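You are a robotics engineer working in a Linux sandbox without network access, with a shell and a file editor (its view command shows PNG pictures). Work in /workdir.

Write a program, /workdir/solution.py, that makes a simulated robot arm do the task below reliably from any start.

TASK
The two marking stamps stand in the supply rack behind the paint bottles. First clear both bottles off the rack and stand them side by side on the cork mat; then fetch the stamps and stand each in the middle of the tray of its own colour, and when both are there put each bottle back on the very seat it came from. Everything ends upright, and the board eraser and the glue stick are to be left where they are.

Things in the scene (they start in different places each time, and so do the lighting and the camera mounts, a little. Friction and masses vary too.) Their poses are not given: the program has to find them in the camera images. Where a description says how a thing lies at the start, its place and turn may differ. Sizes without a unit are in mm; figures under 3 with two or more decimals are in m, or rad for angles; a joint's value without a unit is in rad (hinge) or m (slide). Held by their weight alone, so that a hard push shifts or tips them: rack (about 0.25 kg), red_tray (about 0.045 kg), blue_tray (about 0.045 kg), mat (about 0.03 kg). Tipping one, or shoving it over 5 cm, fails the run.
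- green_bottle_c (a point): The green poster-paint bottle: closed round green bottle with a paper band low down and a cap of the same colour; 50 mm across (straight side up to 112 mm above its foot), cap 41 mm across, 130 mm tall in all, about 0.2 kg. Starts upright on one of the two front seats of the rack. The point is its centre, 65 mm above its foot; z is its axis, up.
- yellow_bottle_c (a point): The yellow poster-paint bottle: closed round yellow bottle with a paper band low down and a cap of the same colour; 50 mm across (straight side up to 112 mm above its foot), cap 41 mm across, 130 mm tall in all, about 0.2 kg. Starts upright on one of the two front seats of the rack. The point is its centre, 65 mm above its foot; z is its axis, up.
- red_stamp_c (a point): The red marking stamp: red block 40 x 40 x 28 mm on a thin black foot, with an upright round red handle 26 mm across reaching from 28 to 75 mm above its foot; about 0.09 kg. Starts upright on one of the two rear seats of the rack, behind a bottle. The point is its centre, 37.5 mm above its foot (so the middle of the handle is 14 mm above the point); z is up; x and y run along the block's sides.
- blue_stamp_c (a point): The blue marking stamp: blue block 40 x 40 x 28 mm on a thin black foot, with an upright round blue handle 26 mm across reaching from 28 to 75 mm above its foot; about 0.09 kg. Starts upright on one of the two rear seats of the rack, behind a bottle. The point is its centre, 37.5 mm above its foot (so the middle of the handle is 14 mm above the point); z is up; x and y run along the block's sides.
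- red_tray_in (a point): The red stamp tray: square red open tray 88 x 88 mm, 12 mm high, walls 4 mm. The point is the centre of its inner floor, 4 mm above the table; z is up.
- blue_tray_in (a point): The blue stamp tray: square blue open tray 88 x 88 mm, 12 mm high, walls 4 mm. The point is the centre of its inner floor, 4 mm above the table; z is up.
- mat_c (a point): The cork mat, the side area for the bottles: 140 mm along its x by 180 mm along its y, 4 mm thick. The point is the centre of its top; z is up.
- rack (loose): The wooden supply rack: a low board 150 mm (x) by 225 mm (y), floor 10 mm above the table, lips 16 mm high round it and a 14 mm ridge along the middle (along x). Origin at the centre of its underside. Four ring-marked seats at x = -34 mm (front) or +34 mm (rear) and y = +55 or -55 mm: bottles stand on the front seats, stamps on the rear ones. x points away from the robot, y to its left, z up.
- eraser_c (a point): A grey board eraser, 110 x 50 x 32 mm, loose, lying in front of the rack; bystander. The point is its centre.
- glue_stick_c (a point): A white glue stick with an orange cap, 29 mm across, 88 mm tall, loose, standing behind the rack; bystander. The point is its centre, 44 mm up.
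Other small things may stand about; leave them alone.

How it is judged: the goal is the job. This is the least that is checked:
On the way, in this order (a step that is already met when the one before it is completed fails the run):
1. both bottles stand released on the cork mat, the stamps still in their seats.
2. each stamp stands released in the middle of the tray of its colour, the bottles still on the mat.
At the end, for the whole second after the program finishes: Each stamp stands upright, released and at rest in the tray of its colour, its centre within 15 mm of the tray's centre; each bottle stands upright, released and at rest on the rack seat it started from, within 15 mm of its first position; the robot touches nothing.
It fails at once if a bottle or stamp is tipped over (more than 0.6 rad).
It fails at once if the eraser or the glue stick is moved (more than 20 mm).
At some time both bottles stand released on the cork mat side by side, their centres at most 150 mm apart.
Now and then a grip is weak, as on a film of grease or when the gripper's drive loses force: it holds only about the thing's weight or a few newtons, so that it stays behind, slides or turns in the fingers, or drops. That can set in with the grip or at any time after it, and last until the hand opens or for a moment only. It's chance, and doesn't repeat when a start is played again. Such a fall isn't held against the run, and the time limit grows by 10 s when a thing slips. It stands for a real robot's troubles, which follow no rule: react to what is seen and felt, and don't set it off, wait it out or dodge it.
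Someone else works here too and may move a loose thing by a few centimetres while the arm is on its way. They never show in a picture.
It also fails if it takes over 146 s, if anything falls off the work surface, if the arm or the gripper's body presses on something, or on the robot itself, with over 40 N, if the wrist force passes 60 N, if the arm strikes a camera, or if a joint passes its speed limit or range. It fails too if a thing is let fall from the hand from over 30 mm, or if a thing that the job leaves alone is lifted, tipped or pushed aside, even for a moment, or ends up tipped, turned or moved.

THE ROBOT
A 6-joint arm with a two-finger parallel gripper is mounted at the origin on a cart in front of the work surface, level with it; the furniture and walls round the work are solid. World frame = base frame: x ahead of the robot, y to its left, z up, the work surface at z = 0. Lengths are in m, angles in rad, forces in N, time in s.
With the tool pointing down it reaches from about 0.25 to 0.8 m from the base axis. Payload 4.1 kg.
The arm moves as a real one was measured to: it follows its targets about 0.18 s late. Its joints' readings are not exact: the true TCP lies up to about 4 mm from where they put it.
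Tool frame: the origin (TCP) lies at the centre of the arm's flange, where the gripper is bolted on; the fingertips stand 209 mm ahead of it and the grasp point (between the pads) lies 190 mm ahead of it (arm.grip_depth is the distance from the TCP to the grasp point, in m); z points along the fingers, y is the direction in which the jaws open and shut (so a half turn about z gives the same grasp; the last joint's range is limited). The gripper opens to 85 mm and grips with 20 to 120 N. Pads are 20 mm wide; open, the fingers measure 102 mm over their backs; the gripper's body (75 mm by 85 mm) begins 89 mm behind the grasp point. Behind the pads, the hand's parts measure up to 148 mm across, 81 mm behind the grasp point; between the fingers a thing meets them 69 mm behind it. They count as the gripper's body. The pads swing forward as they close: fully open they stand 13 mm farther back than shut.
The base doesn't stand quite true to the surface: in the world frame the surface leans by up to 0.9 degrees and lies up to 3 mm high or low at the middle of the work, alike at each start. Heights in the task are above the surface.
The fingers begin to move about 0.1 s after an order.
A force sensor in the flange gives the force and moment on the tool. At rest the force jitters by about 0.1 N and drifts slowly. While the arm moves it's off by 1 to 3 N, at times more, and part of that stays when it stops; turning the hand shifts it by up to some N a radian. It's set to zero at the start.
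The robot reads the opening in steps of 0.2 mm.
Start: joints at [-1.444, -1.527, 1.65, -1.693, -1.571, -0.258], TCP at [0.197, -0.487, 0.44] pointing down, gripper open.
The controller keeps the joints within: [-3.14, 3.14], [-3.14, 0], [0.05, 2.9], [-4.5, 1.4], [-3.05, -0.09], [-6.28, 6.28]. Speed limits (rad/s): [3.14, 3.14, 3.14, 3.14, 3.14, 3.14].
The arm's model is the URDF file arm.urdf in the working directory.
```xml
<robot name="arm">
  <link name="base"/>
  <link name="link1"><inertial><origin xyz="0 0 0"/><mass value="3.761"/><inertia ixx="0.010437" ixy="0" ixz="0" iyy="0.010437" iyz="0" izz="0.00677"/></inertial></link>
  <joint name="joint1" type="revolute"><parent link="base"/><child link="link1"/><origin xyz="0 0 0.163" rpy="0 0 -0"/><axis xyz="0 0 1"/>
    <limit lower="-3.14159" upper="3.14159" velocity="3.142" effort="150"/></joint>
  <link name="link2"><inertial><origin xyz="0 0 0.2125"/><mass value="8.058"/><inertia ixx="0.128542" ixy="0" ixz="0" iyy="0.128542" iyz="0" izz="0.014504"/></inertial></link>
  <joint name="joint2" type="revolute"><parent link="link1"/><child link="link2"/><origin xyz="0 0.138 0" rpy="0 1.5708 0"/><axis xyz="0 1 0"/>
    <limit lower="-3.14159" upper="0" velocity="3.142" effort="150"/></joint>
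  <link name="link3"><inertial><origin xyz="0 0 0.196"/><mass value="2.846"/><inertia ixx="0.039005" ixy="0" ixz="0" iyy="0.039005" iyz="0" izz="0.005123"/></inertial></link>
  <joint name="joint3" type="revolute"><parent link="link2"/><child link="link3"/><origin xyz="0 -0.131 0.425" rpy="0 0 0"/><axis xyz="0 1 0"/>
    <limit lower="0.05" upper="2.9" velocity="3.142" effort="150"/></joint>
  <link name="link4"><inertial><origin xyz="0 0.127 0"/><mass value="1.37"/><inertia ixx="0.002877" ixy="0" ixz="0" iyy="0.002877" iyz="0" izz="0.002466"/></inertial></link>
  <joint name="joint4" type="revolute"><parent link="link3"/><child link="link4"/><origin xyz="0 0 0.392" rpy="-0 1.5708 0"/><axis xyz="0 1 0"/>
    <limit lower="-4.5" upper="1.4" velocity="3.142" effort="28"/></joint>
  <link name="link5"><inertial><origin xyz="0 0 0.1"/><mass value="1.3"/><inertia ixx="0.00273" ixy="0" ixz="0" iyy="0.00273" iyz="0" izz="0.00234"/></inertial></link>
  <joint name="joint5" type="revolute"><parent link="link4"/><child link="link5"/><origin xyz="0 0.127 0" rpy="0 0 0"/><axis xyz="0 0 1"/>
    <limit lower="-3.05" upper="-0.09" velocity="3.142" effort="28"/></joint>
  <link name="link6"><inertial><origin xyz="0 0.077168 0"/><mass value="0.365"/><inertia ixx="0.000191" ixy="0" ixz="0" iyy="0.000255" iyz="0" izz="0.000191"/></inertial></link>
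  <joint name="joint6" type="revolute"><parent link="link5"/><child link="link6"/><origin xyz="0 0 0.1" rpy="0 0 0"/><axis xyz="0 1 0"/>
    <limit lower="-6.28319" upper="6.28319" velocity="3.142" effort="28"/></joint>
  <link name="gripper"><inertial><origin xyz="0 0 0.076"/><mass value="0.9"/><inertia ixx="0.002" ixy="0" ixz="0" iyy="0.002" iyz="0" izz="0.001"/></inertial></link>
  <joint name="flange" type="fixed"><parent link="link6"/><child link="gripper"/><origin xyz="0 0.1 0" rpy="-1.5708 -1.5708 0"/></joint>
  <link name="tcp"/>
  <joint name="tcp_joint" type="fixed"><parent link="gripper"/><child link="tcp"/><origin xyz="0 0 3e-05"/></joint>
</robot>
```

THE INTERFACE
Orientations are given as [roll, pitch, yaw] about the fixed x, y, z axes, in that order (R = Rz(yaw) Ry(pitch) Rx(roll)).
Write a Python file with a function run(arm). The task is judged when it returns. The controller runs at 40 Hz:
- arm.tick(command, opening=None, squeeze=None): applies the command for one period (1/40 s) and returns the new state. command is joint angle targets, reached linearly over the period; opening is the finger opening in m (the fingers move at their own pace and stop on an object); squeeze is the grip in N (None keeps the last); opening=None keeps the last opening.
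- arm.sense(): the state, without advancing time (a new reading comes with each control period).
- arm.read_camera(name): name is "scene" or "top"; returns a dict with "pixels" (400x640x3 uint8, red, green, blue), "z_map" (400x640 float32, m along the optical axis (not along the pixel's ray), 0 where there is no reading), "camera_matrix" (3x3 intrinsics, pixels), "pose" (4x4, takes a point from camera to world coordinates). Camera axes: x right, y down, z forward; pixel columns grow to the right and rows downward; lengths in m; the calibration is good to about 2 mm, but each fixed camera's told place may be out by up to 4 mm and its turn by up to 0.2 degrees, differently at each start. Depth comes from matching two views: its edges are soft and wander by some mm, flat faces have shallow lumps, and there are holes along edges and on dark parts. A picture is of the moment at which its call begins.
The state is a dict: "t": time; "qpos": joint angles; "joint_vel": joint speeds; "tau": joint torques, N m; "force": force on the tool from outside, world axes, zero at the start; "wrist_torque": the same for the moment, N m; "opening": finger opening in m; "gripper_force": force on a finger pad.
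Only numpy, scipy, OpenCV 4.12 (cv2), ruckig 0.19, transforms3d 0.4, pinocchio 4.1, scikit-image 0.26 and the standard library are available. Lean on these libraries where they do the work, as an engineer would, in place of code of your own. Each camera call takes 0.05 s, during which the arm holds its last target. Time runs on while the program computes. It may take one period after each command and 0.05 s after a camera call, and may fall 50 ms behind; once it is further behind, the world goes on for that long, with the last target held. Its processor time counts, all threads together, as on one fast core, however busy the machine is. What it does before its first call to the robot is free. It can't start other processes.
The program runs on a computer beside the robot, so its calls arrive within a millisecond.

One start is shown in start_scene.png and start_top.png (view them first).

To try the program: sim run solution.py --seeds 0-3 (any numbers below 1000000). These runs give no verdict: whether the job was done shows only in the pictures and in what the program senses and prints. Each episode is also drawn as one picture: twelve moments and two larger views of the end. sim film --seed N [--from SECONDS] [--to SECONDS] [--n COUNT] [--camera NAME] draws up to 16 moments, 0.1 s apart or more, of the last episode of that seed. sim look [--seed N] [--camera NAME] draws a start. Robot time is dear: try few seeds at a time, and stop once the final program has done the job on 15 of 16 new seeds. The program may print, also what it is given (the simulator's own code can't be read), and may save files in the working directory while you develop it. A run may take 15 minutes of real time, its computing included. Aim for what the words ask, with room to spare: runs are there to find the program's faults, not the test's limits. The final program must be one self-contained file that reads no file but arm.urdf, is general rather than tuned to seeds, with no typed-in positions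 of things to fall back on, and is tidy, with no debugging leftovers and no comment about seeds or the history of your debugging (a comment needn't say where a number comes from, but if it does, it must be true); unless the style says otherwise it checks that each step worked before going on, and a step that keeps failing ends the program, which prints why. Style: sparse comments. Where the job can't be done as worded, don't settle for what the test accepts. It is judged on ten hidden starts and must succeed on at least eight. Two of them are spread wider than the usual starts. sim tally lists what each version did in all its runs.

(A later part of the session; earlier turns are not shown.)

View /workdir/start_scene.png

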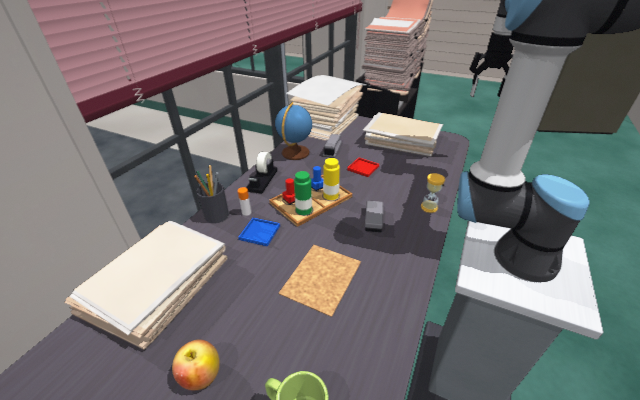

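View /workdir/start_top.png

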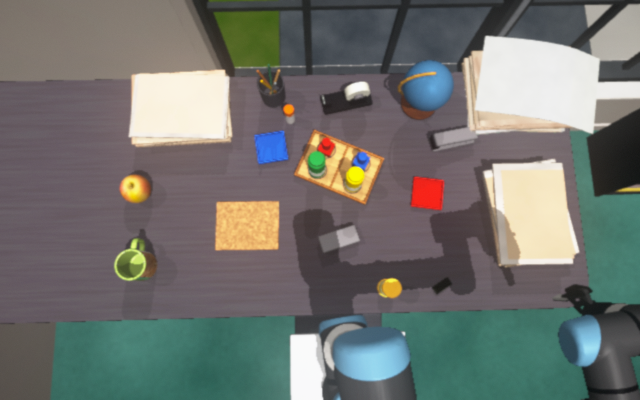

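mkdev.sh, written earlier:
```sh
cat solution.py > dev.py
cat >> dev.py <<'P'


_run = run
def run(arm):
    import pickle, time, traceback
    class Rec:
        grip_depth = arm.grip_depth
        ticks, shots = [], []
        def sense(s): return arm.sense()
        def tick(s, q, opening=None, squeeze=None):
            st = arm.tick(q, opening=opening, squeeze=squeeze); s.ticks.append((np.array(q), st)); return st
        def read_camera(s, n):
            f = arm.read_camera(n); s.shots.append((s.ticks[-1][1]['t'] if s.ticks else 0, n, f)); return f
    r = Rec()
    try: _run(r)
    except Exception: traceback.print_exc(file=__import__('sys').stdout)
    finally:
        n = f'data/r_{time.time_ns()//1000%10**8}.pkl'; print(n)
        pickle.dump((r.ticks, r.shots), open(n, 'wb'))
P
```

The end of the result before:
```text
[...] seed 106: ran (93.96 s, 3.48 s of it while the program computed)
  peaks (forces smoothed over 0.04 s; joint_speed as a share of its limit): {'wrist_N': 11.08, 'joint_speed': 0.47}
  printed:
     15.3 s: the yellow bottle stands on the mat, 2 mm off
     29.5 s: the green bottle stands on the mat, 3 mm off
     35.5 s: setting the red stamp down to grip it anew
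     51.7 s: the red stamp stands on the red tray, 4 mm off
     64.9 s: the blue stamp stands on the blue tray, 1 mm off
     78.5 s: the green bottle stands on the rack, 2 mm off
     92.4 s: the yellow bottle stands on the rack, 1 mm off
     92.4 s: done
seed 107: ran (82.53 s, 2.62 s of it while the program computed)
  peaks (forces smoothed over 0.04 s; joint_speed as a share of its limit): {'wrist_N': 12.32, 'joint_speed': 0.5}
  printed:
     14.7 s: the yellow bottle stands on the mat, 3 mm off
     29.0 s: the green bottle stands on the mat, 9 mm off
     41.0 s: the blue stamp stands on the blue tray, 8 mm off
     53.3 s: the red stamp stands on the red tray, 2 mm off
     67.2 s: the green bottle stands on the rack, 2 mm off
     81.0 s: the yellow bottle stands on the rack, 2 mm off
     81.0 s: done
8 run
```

```bash
cd /workdir; cat > mont.py <<'E'
import sys,glob,cv2,numpy as np,os
ims=[]
for s in sys.argv[1:]:
    p=max(glob.glob(f'pics/film_*_{s}.png'),key=os.path.getmtime);im=cv2.imread(p)[675:]
    ims.append(cv2.putText(np.hstack([im[70:370,100:520],im[100:400,700:1120]]),s,(5,25),0,.8,(0,255,255),2))
cv2.imwrite('m.png',np.vstack([np.hstack(ims[i:i+2]) for i in range(0,len(ims),2)]))
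E
python mont.py 100 101 102 103 104 105 106 107; sh mkdev.sh; sim run dev.py --seeds 107 | tee o.txt; n=$(grep -o 'data/r_[0-9]*' o.txt); grep "green bottle\|blue stamp" $n.log | grep "v2" | awk '$1>14'; head -40 $n.log | grep v1 | tail -9
```

View /workdir/m.png

```text
seed 107: ran (83.18 s, 3.31 s of it while the program computed)
  peaks (forces smoothed over 0.04 s; joint_speed as a share of its limit): {'wrist_N': 12.25, 'joint_speed': 0.5}
  printed:
     14.9 s: the yellow bottle stands on the mat, 2 mm off
     29.3 s: the green bottle stands on the mat, 9 mm off
     41.2 s: the blue stamp stands on the blue tray, 8 mm off
     53.7 s: the red stamp stands on the red tray, 2 mm off
     67.5 s: the green bottle stands on the rack, 3 mm off
     81.5 s: the yellow bottle stands on the rack, 2 mm off
     81.5 s: done
    data/r_29614236
seed 107 drawn, picture: /workdir/pics/film_37_107.png
1 run
 14.91 fit_resting    green bottle   v2 seen 0.88 mis 0.00 d [ 0. -0.  0.] tilt 0.00 at [ 0.477 -0.054  0.01 ]
 14.91 fit_resting    blue stamp     v2 seen 0.76 mis 0.02 d [ 0.3 -0.3  0. ] tilt 0.00 at [ 0.544 -0.052  0.01 ]
 17.38 fit_resting    green bottle   v2 seen 0.89 mis 0.00 d [ 0.5 -1.6  0. ] tilt 0.00 at [ 0.478 -0.055  0.01 ]
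 17.38 fit_resting    blue stamp     v2 seen 0.78 mis 0.02 d [1.  0.3 0. ] tilt 0.00 at [ 0.545 -0.052  0.01 ]
 19.99 close_on       green bottle   v2 seen 0.59 mis 0.00 d [-0.  -6.4 -0. ] tilt 0.00 at [ 0.478 -0.062  0.01 ]
 20.94 fit_resting    blue stamp     v2 seen 0.81 mis 0.00 d [-0.5 -0.8  0. ] tilt 0.00 at [ 0.544 -0.053  0.01 ]
 20.94 fit_held       green bottle   v2 seen 0.56 mis 0.00 d [-0.   0.  -0.5] tilt 0.00 at [ 0.478 -0.062  0.029]
 26.10 fit_resting    blue stamp     v2 seen 0.78 mis 0.02 d [-0.4  0.7  0. ] tilt 0.00 at [ 0.544 -0.052  0.01 ]
 26.10 fit_held       green bottle   v2 seen 0.79 mis 0.13 d [-0.  -0.  -1.3] tilt 0.00 at [0.557 0.234 0.018]
 29.33 fit_resting    green bottle   v2 seen 0.90 mis 0.00 d [6.  6.3 0. ] tilt 0.00 at [0.563 0.241 0.004]
 29.33 fit_resting    blue stamp     v2 seen 0.80 mis 0.01 d [-0.1  0.5  0. ] tilt 0.00 at [ 0.544 -0.051  0.01 ]
 31.44 fit_resting    green bottle   v2 seen 0.90 mis 0.00 d [0.  0.3 0. ] tilt 0.00 at [0.563 0.241 0.004]
 31.44 fit_resting    blue stamp     v2 seen 0.77 mis 0.00 d [ 0.8 -0.6  0. ] tilt 0.00 at [ 0.544 -0.052  0.01 ]
 33.57 close_on       blue stamp     v2 seen 0.60 mis 0.06 d [-0.  -2.8 -0. ] tilt 0.00 at [ 0.544 -0.055  0.01 ]
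 34.52 fit_resting    green bottle   v2 seen 0.91 mis 0.00 d [-0.  -0.2  0. ] tilt 0.00 at [0.563 0.241 0.004]
 34.52 fit_held       blue stamp     v2 seen 0.62 mis 0.03 d [ 0.  -0.   0.9] tilt 0.01 at [ 0.544 -0.055  0.031]
 37.76 fit_resting    green bottle   v2 seen 0.90 mis 0.00 d [-0.1  0.3  0. ] tilt 0.00 at [0.563 0.241 0.004]
 37.76 fit_held       blue stamp     v2 seen 0.64 mis 0.02 d [-0.   0.  -1.9] tilt 0.02 at [ 0.436 -0.216  0.025]
 41.17 fit_resting    green bottle   v2 seen 0.90 mis 0.00 d [ 0.  -0.1  0. ] tilt 0.00 at [0.563 0.241 0.004]
 41.17 fit_resting    blue stamp     v2 seen 0.78 mis 0.03 d [-2.2  7.6  0. ] tilt 0.00 at [ 0.435 -0.208  0.004]
 43.41 fit_resting    green bottle   v2 seen 0.90 mis 0.00 d [ 0. -0.  0.] tilt 0.00 at [0.563 0.241 0.004]
 43.41 fit_resting    blue stamp     v2 seen 0.88 mis 0.00 d [ 2.3 -9.9  0. ] tilt 0.00 at [ 0.437 -0.217  0.004]
 46.59 fit_resting    green bottle   v2 seen 0.91 mis 0.00 d [-0.1  0.1  0. ] tilt 0.00 at [0.563 0.241 0.004]
 46.59 fit_resting    blue stamp     v2 seen 0.89 mis 0.00 d [-0.7  0.4  0. ] tilt 0.00 at [ 0.437 -0.217  0.004]
 50.42 fit_resting    green bottle   v2 seen 0.91 mis 0.00 d [-0. -0.  0.] tilt 0.00 at [0.563 0.241 0.004]
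 50.42 fit_resting    blue stamp     v2 seen 0.87 mis 0.00 d [-1.  -0.2  0. ] tilt 0.00 at [ 0.436 -0.217  0.004]
 53.69 fit_resting    green bottle   v2 seen 0.90 mis 0.00 d [ 0.1 -0.1  0. ] tilt 0.00 at [0.563 0.241 0.004]
 53.69 fit_resting    blue stamp     v2 seen 0.90 mis 0.00 d [-0.1  0.1  0. ] tilt 0.00 at [ 0.435 -0.217  0.004]
 55.99 fit_resting    green bottle   v2 seen 0.91 mis 0.00 d [-0.  -0.4  0. ] tilt 0.00 at [0.563 0.241 0.004]
 55.99 fit_resting    blue stamp     v2 seen 0.87 mis 0.01 d [1.6 1.2 0. ] tilt 0.00 at [ 0.437 -0.216  0.004]
 58.48 close_on       green bottle   v2 seen 0.90 mis 0.00 d [ 0.9  0.9 -0. ] tilt 0.00 at [0.564 0.242 0.004]
 59.40 fit_resting    blue stamp     v2 seen 0.85 mis 0.00 d [-1.  -0.5  0. ] tilt 0.00 at [ 0.436 -0.216  0.004]
 59.40 fit_held       green bottle   v2 seen 0.91 mis 0.00 d [-0.  -0.  -0.1] tilt 0.01 at [0.565 0.241 0.023]
 64.03 fit_resting    blue stamp     v2 seen 0.93 mis 0.00 d [-0.2  0.4  0. ] tilt 0.00 at [ 0.436 -0.216  0.004]
 64.03 fit_held       green bottle   v2 seen 0.85 mis 0.00 d [ 0.  -0.   1.4] tilt 0.01 at [ 0.478 -0.053  0.032]
 67.53 fit_resting    green bottle   v2 seen 0.88 mis 0.00 d [ 0.7 -2.7  0. ] tilt 0.00 at [ 0.478 -0.056  0.01 ]
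 67.53 fit_resting    blue stamp     v2 seen 0.86 mis 0.01 d [ 0.5 -0.4  0. ] tilt 0.00 at [ 0.436 -0.216  0.004]
 70.07 fit_resting    green bottle   v2 seen 0.87 mis 0.00 d [-1.   1.8  0. ] tilt 0.00 at [ 0.477 -0.054  0.01 ]
 70.07 fit_resting    blue stamp     v2 seen 0.85 mis 0.00 d [-0.4 -1.3  0. ] tilt 0.00 at [ 0.436 -0.218  0.004]
 73.51 fit_resting    green bottle   v2 seen 0.87 mis 0.01 d [0.2 0.  0. ] tilt 0.00 at [ 0.477 -0.054  0.01 ]
 73.51 fit_resting    blue stamp     v2 seen 0.83 mis 0.02 d [1.1 1.  0. ] tilt 0.00 at [ 0.437 -0.217  0.004]
 78.02 fit_resting    green bottle   v2 seen 0.85 mis 0.00 d [-0.3  0.6  0. ] tilt 0.00 at [ 0.477 -0.054  0.01 ]
 78.02 fit_resting    blue stamp     v2 seen 0.88 mis 0.00 d [-0.3 -0.   0. ] tilt 0.00 at [ 0.437 -0.217  0.004]
 81.47 fit_resting    green bottle   v2 seen 0.84 mis 0.00 d [-0.1  0.1  0. ] tilt 0.00 at [ 0.477 -0.054  0.01 ]
 81.47 fit_resting    blue stamp     v2 seen 0.90 mis 0.00 d [-1.5  0.4  0. ] tilt 0.00 at [ 0.435 -0.216  0.004]
  0.00 fit_resting    green bottle   v1 seen 0.84 mis 0.00 d [ 3.1 -2.3  0. ] tilt 0.00 at [ 0.479 -0.055  0.01 ]
  0.00 fit_resting    yellow bottle  v1 seen 0.87 mis 0.00 d [ 1.  -2.3  0. ] tilt 0.00 at [0.481 0.055 0.01 ]
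  0.00 fit_resting    red stamp      v1 seen 0.78 mis 0.01 d [ 3.  -0.1  0. ] tilt 0.00 at [0.548 0.055 0.01 ]
  0.00 fit_resting    blue stamp     v1 seen 0.39 mis 0.01 d [1.2 0.7 0. ] tilt 0.00 at [ 0.543 -0.051  0.01 ]
  0.00 fit_resting    rack           v1 seen 0.45 mis 0.09 d [ 2.1 -1.5  0. ] tilt 0.00 at [0.512 0.001 0.   ]
  0.00 fit_resting    mat            v1 seen 0.96 mis 0.00 d [ 1.8 -0.2  0. ] tilt 0.00 at [0.561 0.282 0.   ]
  0.00 fit_resting    red tray       v1 seen 0.96 mis 0.00 d [2.  0.2 0. ] tilt 0.00 at [0.353 0.232 0.   ]
  0.00 fit_resting    blue tray      v1 seen 0.92 mis 0.00 d [ 2.4 -0.2  0. ] tilt 0.00 at [ 0.438 -0.216  0.   ]
  3.87 fit_resting    yellow bottle  v1 seen 0.86 mis 0.00 d [-0.2 -0.1  0. ] tilt 0.00 at [0.48  0.055 0.01 ]
```

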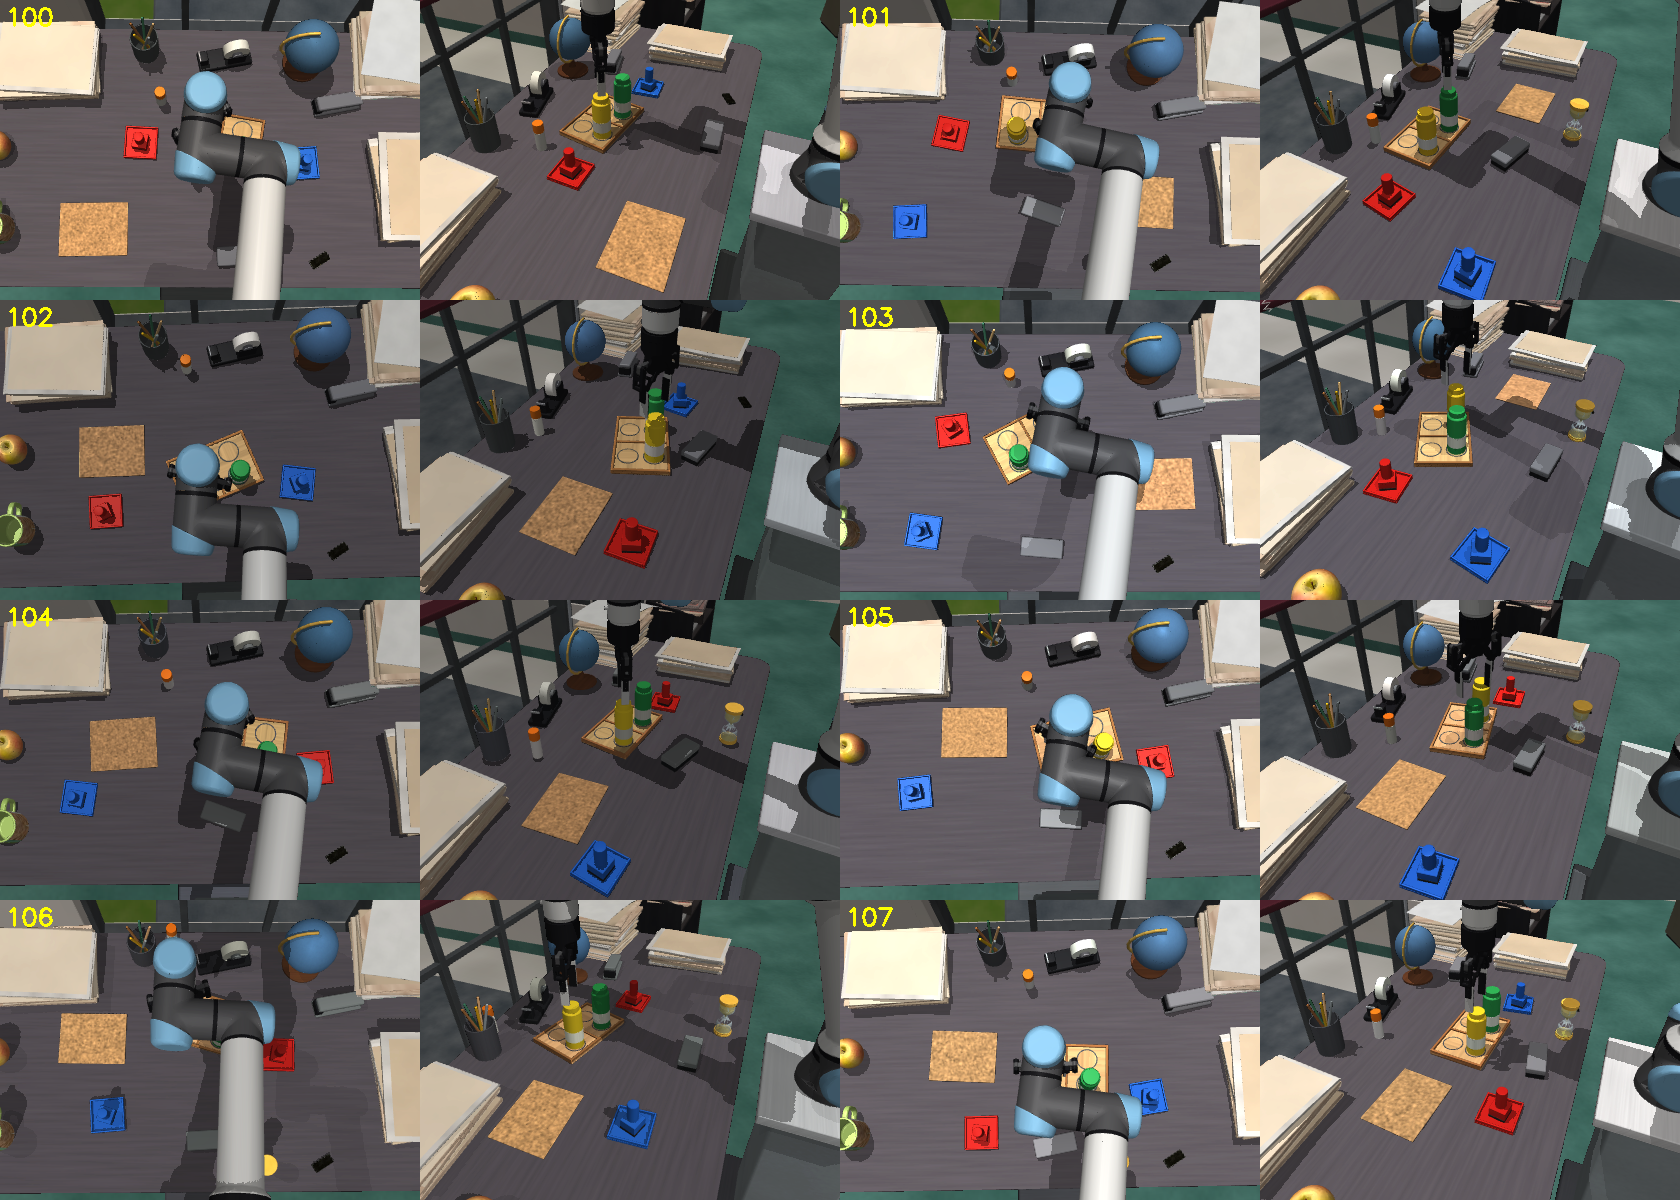

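```bash
cd /workdir; sim run solution.py --seeds 108-115 | grep -v drawn; python mont.py 108 109 110 111 112 113 114 115; sim film --seed 106 --from 34 --to 40 --n 12
```

View /workdir/m.png

```text
seed 108: ran (86.48 s, 3.11 s of it while the program computed)
  peaks (forces smoothed over 0.04 s; joint_speed as a share of its limit): {'wrist_N': 11.54, 'joint_speed': 0.53}; upsets: ['mat was moved 27 mm at 3.1 s']
  printed:
     14.2 s: the yellow bottle stands on the mat, 1 mm off
     27.4 s: the green bottle stands on the mat, 4 mm off
     32.0 s: setting the blue stamp down to grip it anew
     46.1 s: the blue stamp stands on the blue tray, 5 mm off
     58.9 s: the red stamp stands on the red tray, 2 mm off
     72.0 s: the green bottle stands on the rack, 1 mm off
     85.0 s: the yellow bottle stands on the rack, 1 mm off
     85.0 s: done
seed 109: ran (84.43 s, 2.67 s of it while the program computed)
  peaks (forces smoothed over 0.04 s; joint_speed as a share of its limit): {'wrist_N': 12.95, 'joint_speed': 0.6}
  printed:
     14.9 s: the green bottle stands on the mat, 3 mm off
     29.4 s: the yellow bottle stands on the mat, 2 mm off
     41.6 s: the red stamp stands on the red tray, 1 mm off
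     54.3 s: the blue stamp stands on the blue tray, 3 mm off
     68.8 s: the yellow bottle stands on the rack, 2 mm off
     82.9 s: the green bottle stands on the rack, 5 mm off
     82.9 s: done
seed 110: ran (94.45 s, 2.9 s of it while the program computed)
  peaks (forces smoothed over 0.04 s; joint_speed as a share of its limit): {'wrist_N': 11.43, 'joint_speed': 0.53}
  printed:
     17.0 s: the yellow bottle stands on the mat, 2 mm off
     33.7 s: the green bottle stands on the mat, 1 mm off
     47.1 s: the blue stamp stands on the blue tray, 1 mm off
     60.6 s: the red stamp stands on the red tray, 2 mm off
     76.5 s: the green bottle stands on the rack, 1 mm off
     92.9 s: the yellow bottle stands on the rack, 1 mm off
     92.9 s: done
seed 111: ran (92.52 s, 3.02 s of it while the program computed)
  peaks (forces smoothed over 0.04 s; joint_speed as a share of its limit): {'wrist_N': 14.0, 'joint_speed': 0.47}
  printed:
     12.5 s: the carry was interrupted
     13.7 s: setting the green bottle down to grip it anew
     18.3 s: the green bottle stands on the mat, 5 mm off
     34.4 s: the yellow bottle stands on the mat, 4 mm off
     46.6 s: the blue stamp stands on the blue tray, 1 mm off
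     59.0 s: the red stamp stands on the red tray, 1 mm off
     75.5 s: the yellow bottle stands on the rack, 3 mm off
     91.0 s: the green bottle stands on the rack, 3 mm off
     91.0 s: done
seed 112: ran (83.6 s, 3.0 s of it while the program computed)
  peaks (forces smoothed over 0.04 s; joint_speed as a share of its limit): {'wrist_N': 12.72, 'joint_speed': 0.51}
  printed:
     14.4 s: the green bottle stands on the mat, 1 mm off
     28.0 s: the yellow bottle stands on the mat, 2 mm off
     40.7 s: the red stamp stands on the red tray, 1 mm off
     54.5 s: the blue stamp stands on the blue tray, 1 mm off
     68.6 s: the yellow bottle stands on the rack, 2 mm off
     82.0 s: the green bottle stands on the rack, 2 mm off
     82.0 s: done
seed 113: ran (91.64 s, 3.02 s of it while the program computed)
  peaks (forces smoothed over 0.04 s; joint_speed as a share of its limit): {'wrist_N': 10.7, 'joint_speed': 0.49}
  printed:
     14.5 s: the green bottle stands on the mat, 1 mm off
     28.3 s: the yellow bottle stands on the mat, 2 mm off
     40.5 s: the blue stamp stands on the blue tray, 1 mm off
     45.4 s: setting the red stamp down to grip it anew
     62.3 s: the red stamp stands on the red tray, 1 mm off
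     76.8 s: the yellow bottle stands on the rack, 2 mm off
     90.2 s: the green bottle stands on the rack, 2 mm off
     90.2 s: done
seed 114: ran (88.8 s, 3.12 s of it while the program computed)
  peaks (forces smoothed over 0.04 s; joint_speed as a share of its limit): {'wrist_N': 11.89, 'joint_speed': 0.42}
  printed:
     15.6 s: the yellow bottle stands on the mat, 3 mm off
     30.8 s: the green bottle stands on the mat, 2 mm off
     43.8 s: the blue stamp stands on the blue tray, 0 mm off
     58.0 s: the red stamp stands on the red tray, 2 mm off
     72.6 s: the green bottle stands on the rack, 2 mm off
     87.3 s: the yellow bottle stands on the rack, 2 mm off
     87.3 s: done
seed 115: ran (86.08 s, 3.08 s of it while the program computed)
  peaks (forces smoothed over 0.04 s; joint_speed as a share of its limit): {'wrist_N': 9.89, 'joint_speed': 0.51}
  printed:
     15.2 s: the yellow bottle stands on the mat, 1 mm off
     29.5 s: the green bottle stands on the mat, 4 mm off
     43.4 s: the red stamp stands on the red tray, 6 mm off
     56.9 s: the blue stamp stands on the blue tray, 1 mm off
     70.6 s: the green bottle stands on the rack, 1 mm off
     84.5 s: the yellow bottle stands on the rack, 3 mm off
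     84.5 s: done
8 run
picture: /workdir/pics/part_2_106.png
```

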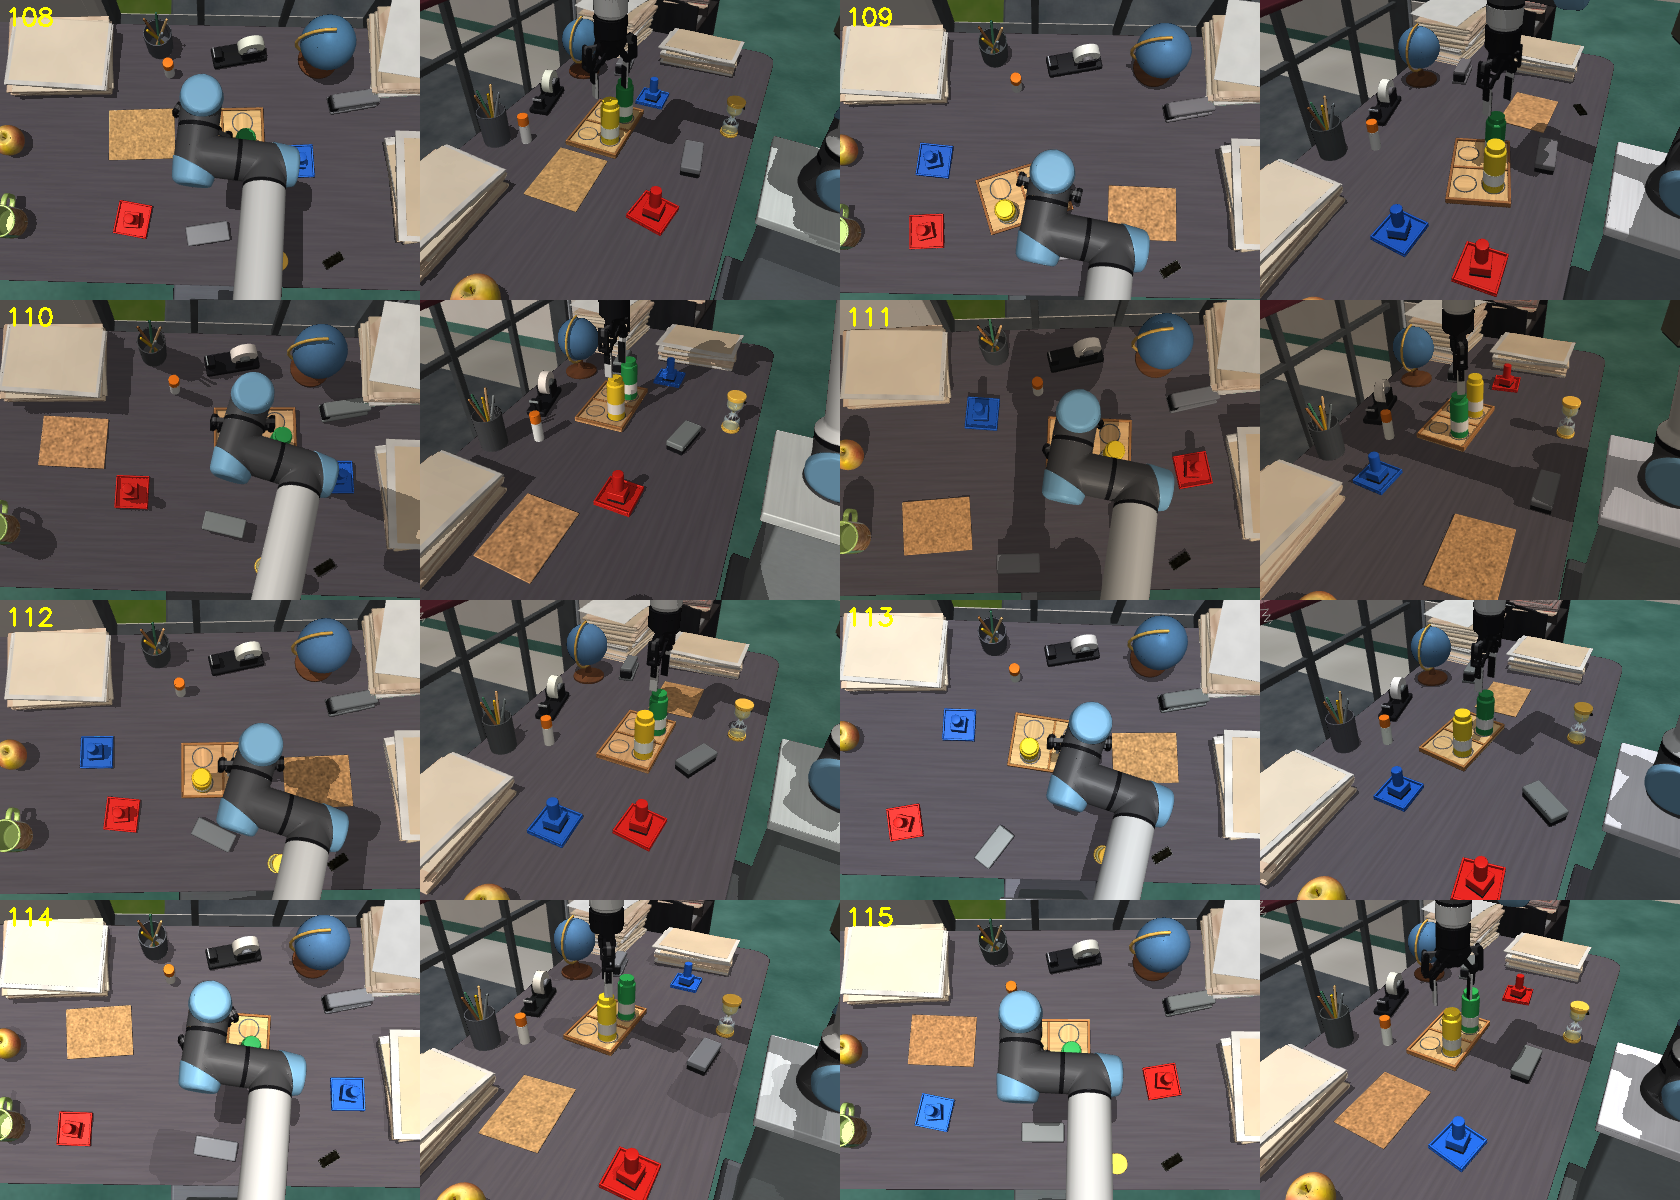

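```bash
cd /workdir; p=$(sim film --seed 111 --from 11.5 --to 18.5 --n 8 | awk '{print $2}'); python -c "
import cv2,numpy as np
cv2.imwrite('m.png',np.vstack([cv2.imread('$p'),cv2.imread('pics/part_2_106.png')]))"; sim tally | tail -40; grep -n "open(\|seed\|debug" solution.py; mkdir -p dev; mv an*.py cap.py dev*.py fault*.py ld.py mkdev.sh mont.py p1.py pl.py rp.py t?.py o.txt p.out m2.png dev/; rm -rf data __pycache__; ls
```

View /workdir/m.png

```text
version 1, cap.py: 8 runs, on seeds 0-7; peak wrist force 0 N, highest fall 0 mm, largest shift of a thing to be left alone 0 mm
version 2, dev.py: 2 runs, on seeds 0-1; peak wrist force 10 N, highest fall 0 mm, largest shift of a thing to be left alone 3 mm
version 3, dev.py: 4 runs, on seeds 2-5; peak wrist force 12 N, highest fall 0 mm, largest shift of a thing to be left alone 14 mm
version 4, devA.py: 1 runs, on seeds 6; peak wrist force 10 N, highest fall 16 mm, largest shift of a thing to be left alone 306 mm
version 5, devB.py: 1 runs, on seeds 7; peak wrist force 7 N, highest fall 0 mm, largest shift of a thing to be left alone 306 mm
version 6, devB.py: 1 runs, on seeds 7; peak wrist force 8 N, highest fall 0 mm, largest shift of a thing to be left alone 294 mm
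version 7, devA.py: 1 runs, on seeds 6; peak wrist force 60 N, highest fall 11 mm, largest shift of a thing to be left alone 248 mm
version 8, devA.py: 1 runs, on seeds 6; peak wrist force 22 N, highest fall 15 mm, largest shift of a thing to be left alone 6 mm
version 9, devB.py: 1 runs, on seeds 8; peak wrist force 17 N, highest fall 1 mm, largest shift of a thing to be left alone 298 mm
version 10, dev.py: 8 runs, on seeds 10-17; peak wrist force 16 N, highest fall 0 mm, largest shift of a thing to be left alone 6 mm
version 11, solution.py as it stands: 16 runs, on seeds 100-115; peak wrist force 14 N, highest fall 0 mm, largest shift of a thing to be left alone 5 mm
version 12, dev.py: 1 runs, on seeds 107; peak wrist force 12 N, highest fall 0 mm, largest shift of a thing to be left alone 1 mm
arm.urdf
dev
m.png
pics
solution.py
start_scene.png
start_top.png
```

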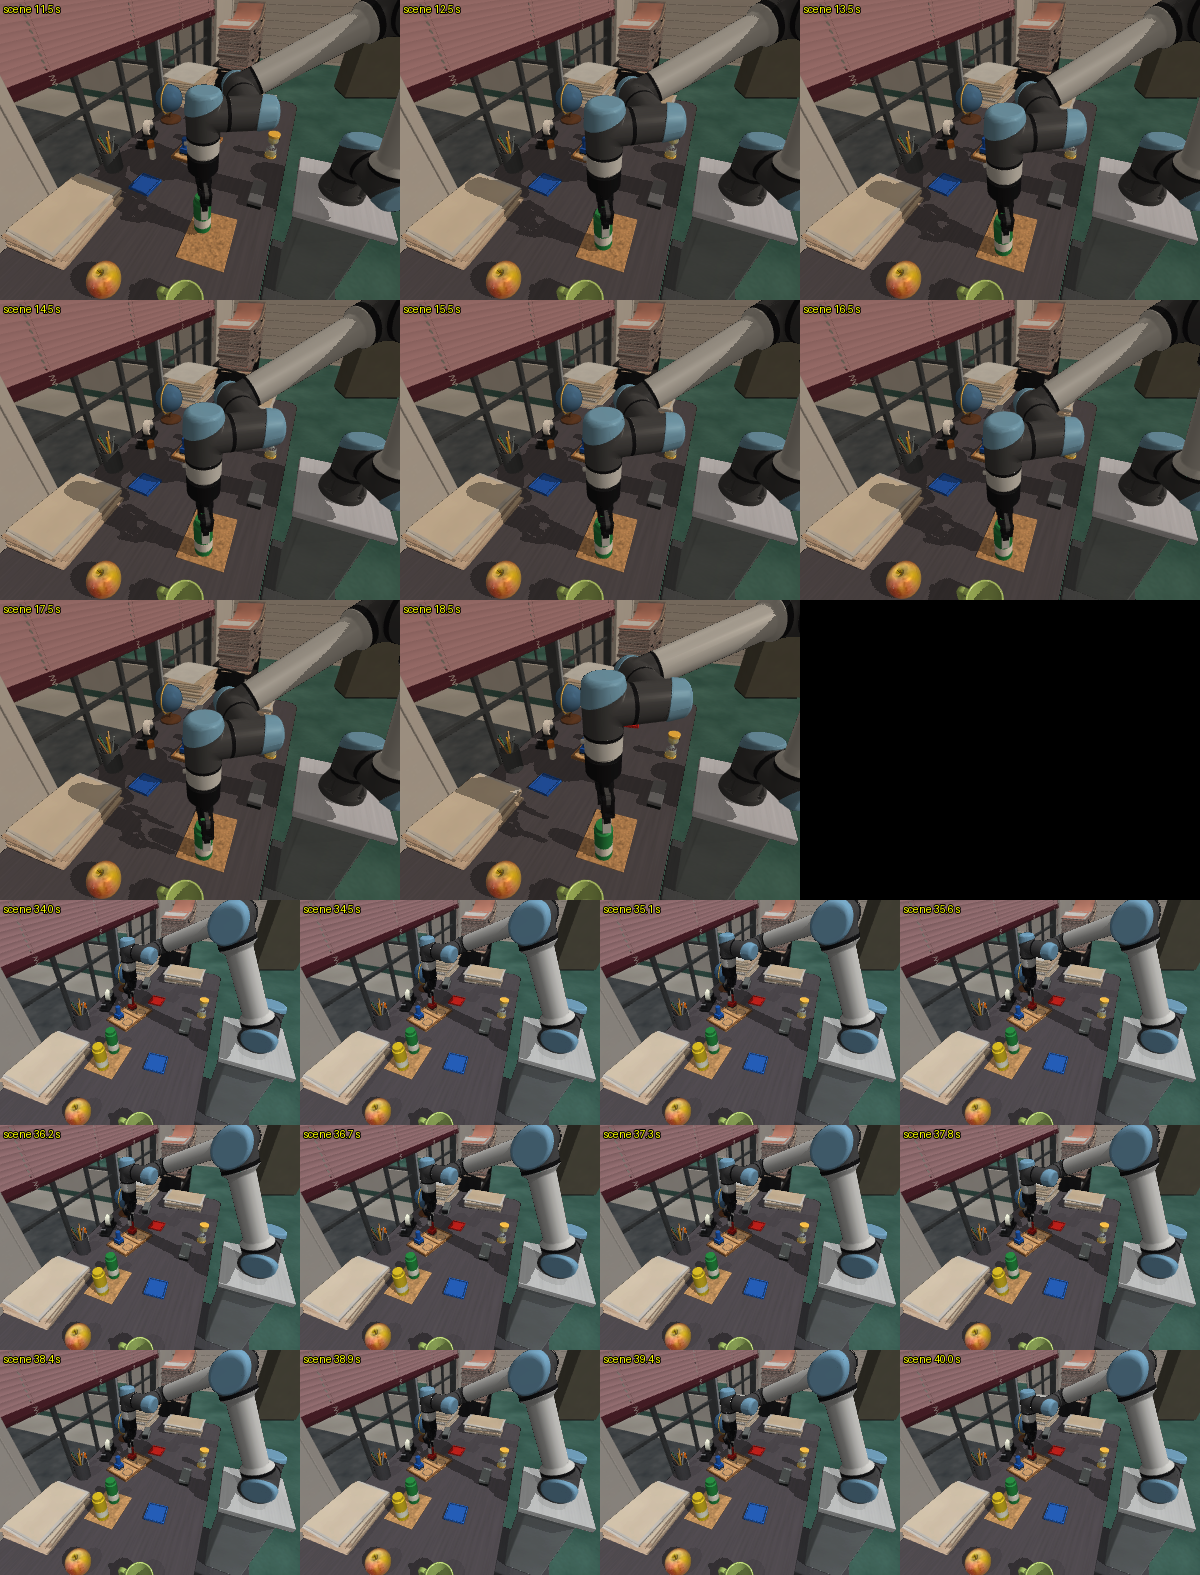

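```bash
cd /workdir; sim tally solution.py; for s in 2 3 4 5; do sim film --seed $s --n 2 --camera scene; done; python - <<'E'
import glob,cv2,numpy as np,os
out=[]
for s in (2,3,4,5):
    im=cv2.imread(max(glob.glob(f'pics/part_*_{s}.png'),key=os.path.getmtime));print(im.shape)
    out.append(im)
cv2.imwrite('m.png',np.vstack(out))
E
```

View /workdir/m.png

```text
version 1, cap.py: 8 runs, on seeds 0-7; peak wrist force 0 N, highest fall 0 mm, largest shift of a thing to be left alone 0 mm
version 2, dev.py: 2 runs, on seeds 0-1; peak wrist force 10 N, highest fall 0 mm, largest shift of a thing to be left alone 3 mm
version 3, dev.py: 4 runs, on seeds 2-5; peak wrist force 12 N, highest fall 0 mm, largest shift of a thing to be left alone 14 mm
version 4, devA.py: 1 runs, on seeds 6; peak wrist force 10 N, highest fall 16 mm, largest shift of a thing to be left alone 306 mm
version 5, devB.py: 1 runs, on seeds 7; peak wrist force 7 N, highest fall 0 mm, largest shift of a thing to be left alone 306 mm
version 6, devB.py: 1 runs, on seeds 7; peak wrist force 8 N, highest fall 0 mm, largest shift of a thing to be left alone 294 mm
version 7, devA.py: 1 runs, on seeds 6; peak wrist force 60 N, highest fall 11 mm, largest shift of a thing to be left alone 248 mm
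version 8, devA.py: 1 runs, on seeds 6; peak wrist force 22 N, highest fall 15 mm, largest shift of a thing to be left alone 6 mm
version 9, devB.py: 1 runs, on seeds 8; peak wrist force 17 N, highest fall 1 mm, largest shift of a thing to be left alone 298 mm
version 10, dev.py: 8 runs, on seeds 10-17; peak wrist force 16 N, highest fall 0 mm, largest shift of a thing to be left alone 6 mm
version 11, solution.py as it stands: 16 runs, on seeds 100-115; peak wrist force 14 N, highest fall 0 mm, largest shift of a thing to be left alone 5 mm
version 12, dev.py: 1 runs, on seeds 107; peak wrist force 12 N, highest fall 0 mm, largest shift of a thing to be left alone 1 mm
picture: /workdir/pics/part_4_2.png
picture: /workdir/pics/part_5_3.png
picture: /workdir/pics/part_6_4.png
picture: /workdir/pics/part_7_5.png
(450, 1200, 3)
(450, 1200, 3)
(450, 1200, 3)
(450, 1200, 3)
```

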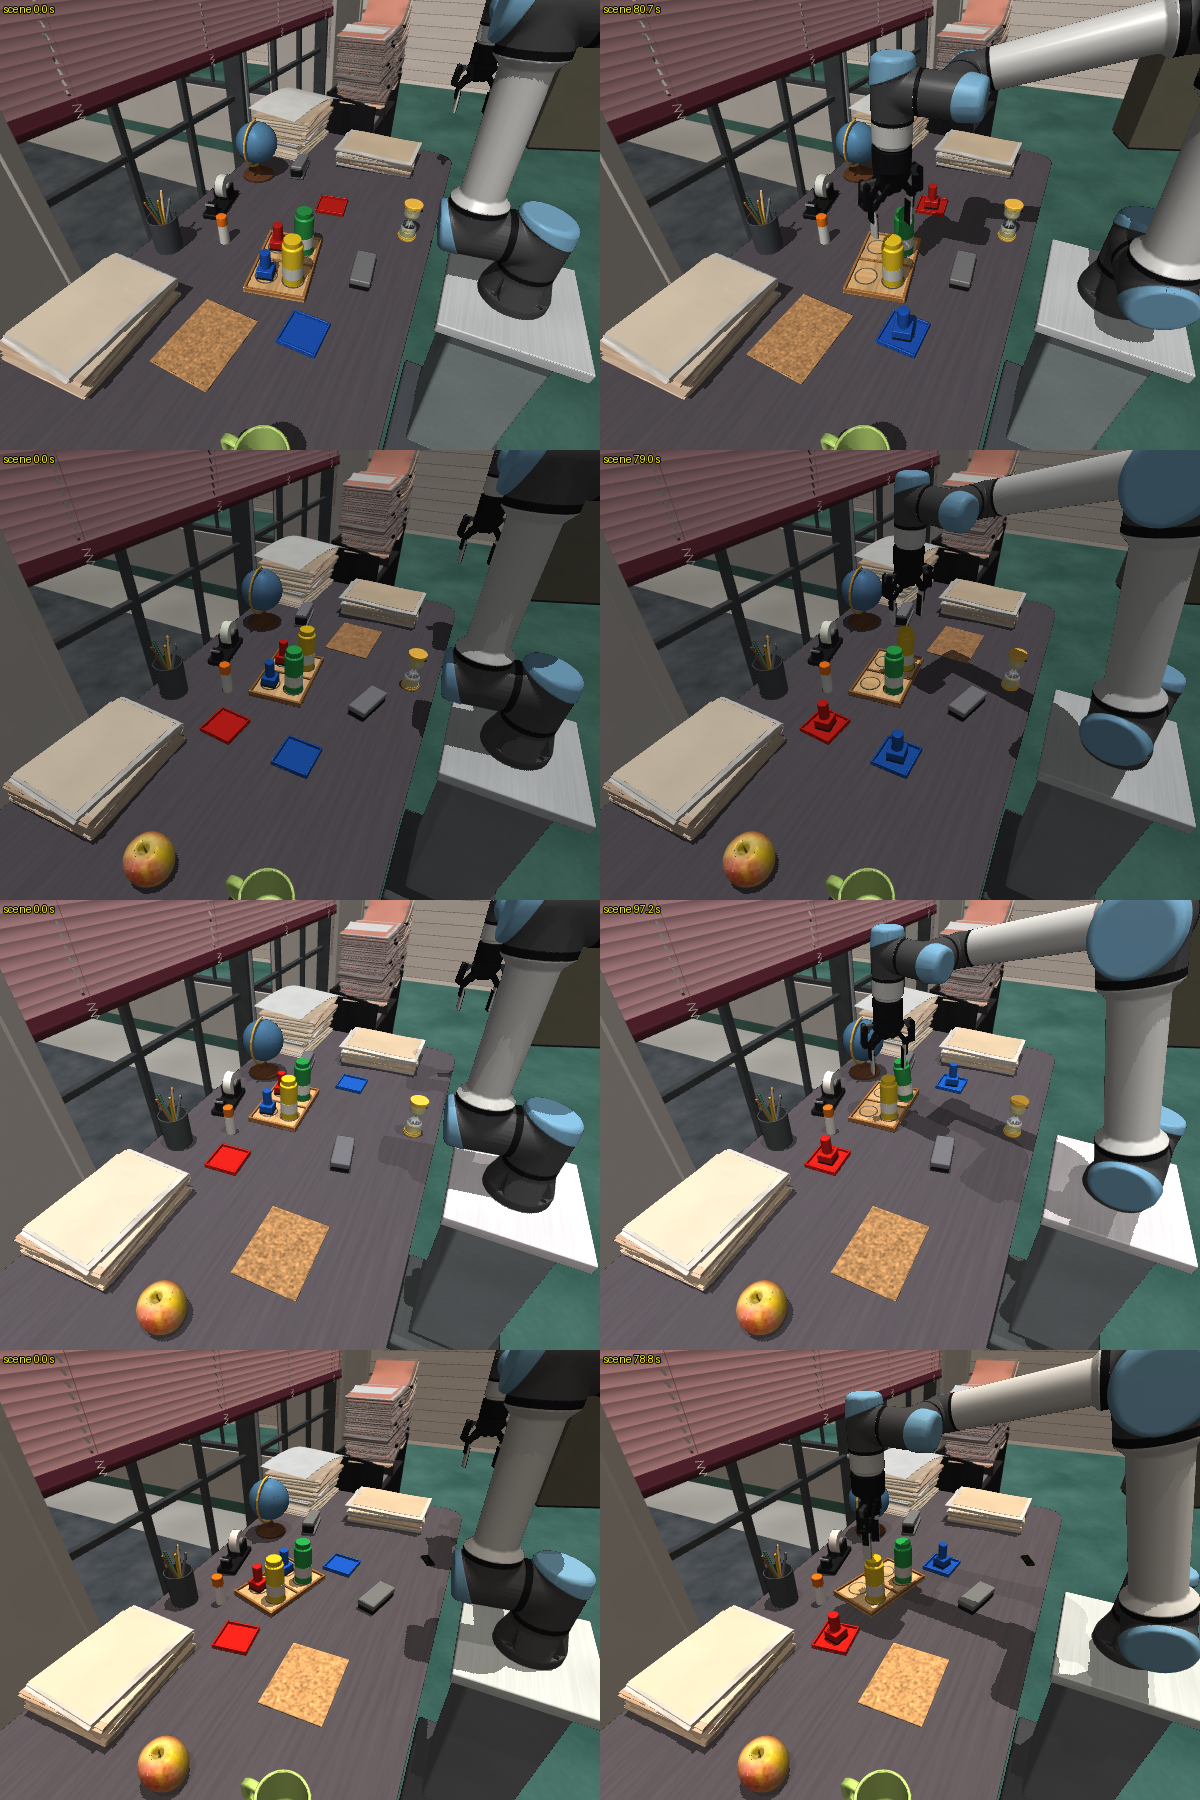

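```bash
cd /workdir; for s in $(seq 100 115); do sim film --seed $s --n 2 --camera scene >/dev/null; done; python - <<'E'
import glob,cv2,numpy as np,os
out=[]
for s in range(100,116):
    im=cv2.imread(max(glob.glob(f'pics/part_*_{s}.png'),key=os.path.getmtime)).max(2)
    a,b=im[150:330,190:440],im[150:330,790:1040]
    out.append(cv2.putText(cv2.resize(np.dstack([b,b,a]),None,fx=1.8,fy=1.8,interpolation=cv2.INTER_CUBIC),str(s),(5,20),0,.7,(0,255,255),2))
cv2.imwrite('m.png',np.vstack([np.hstack(out[i:i+4]) for i in range(0,16,4)]))
E
```

View /workdir/m.png

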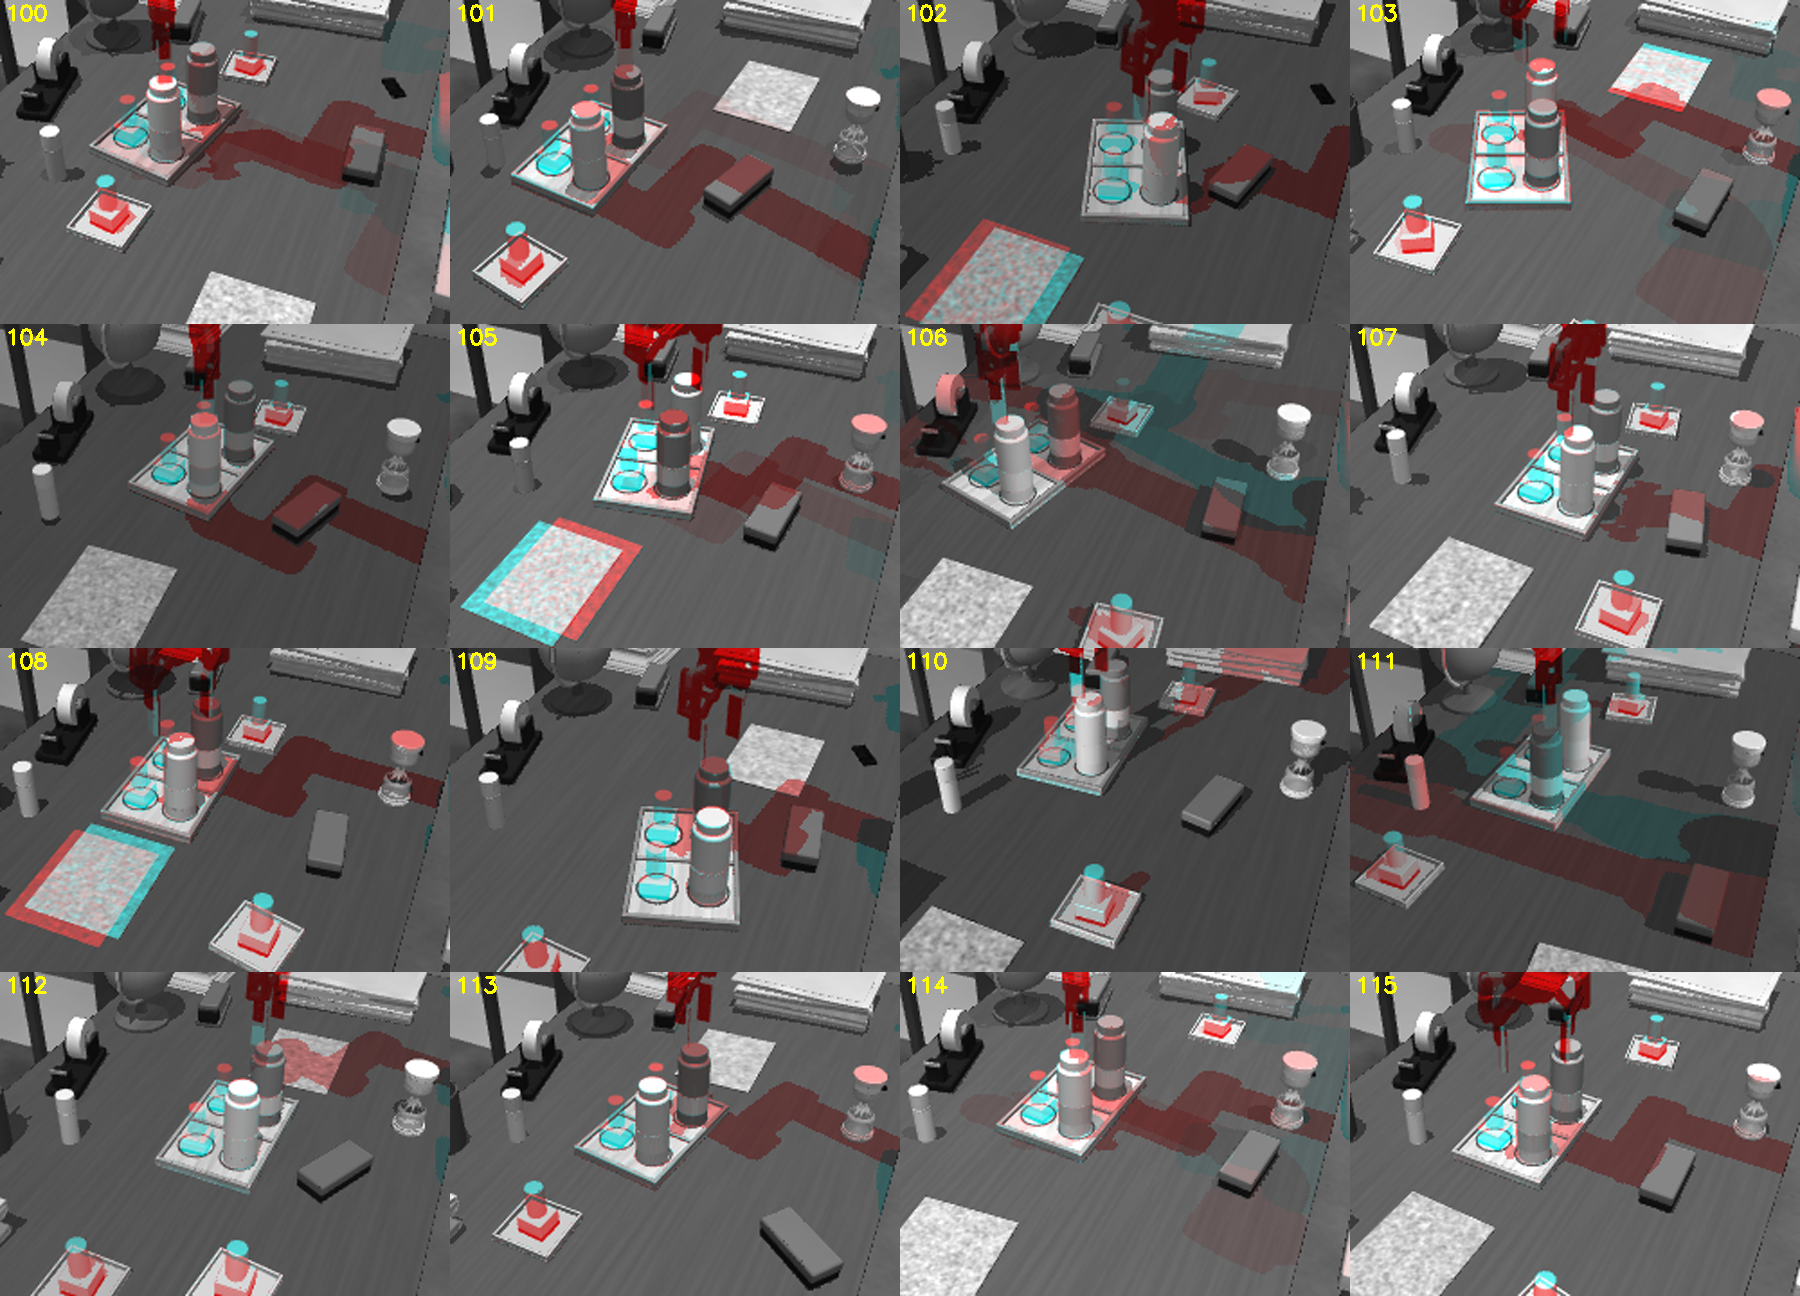

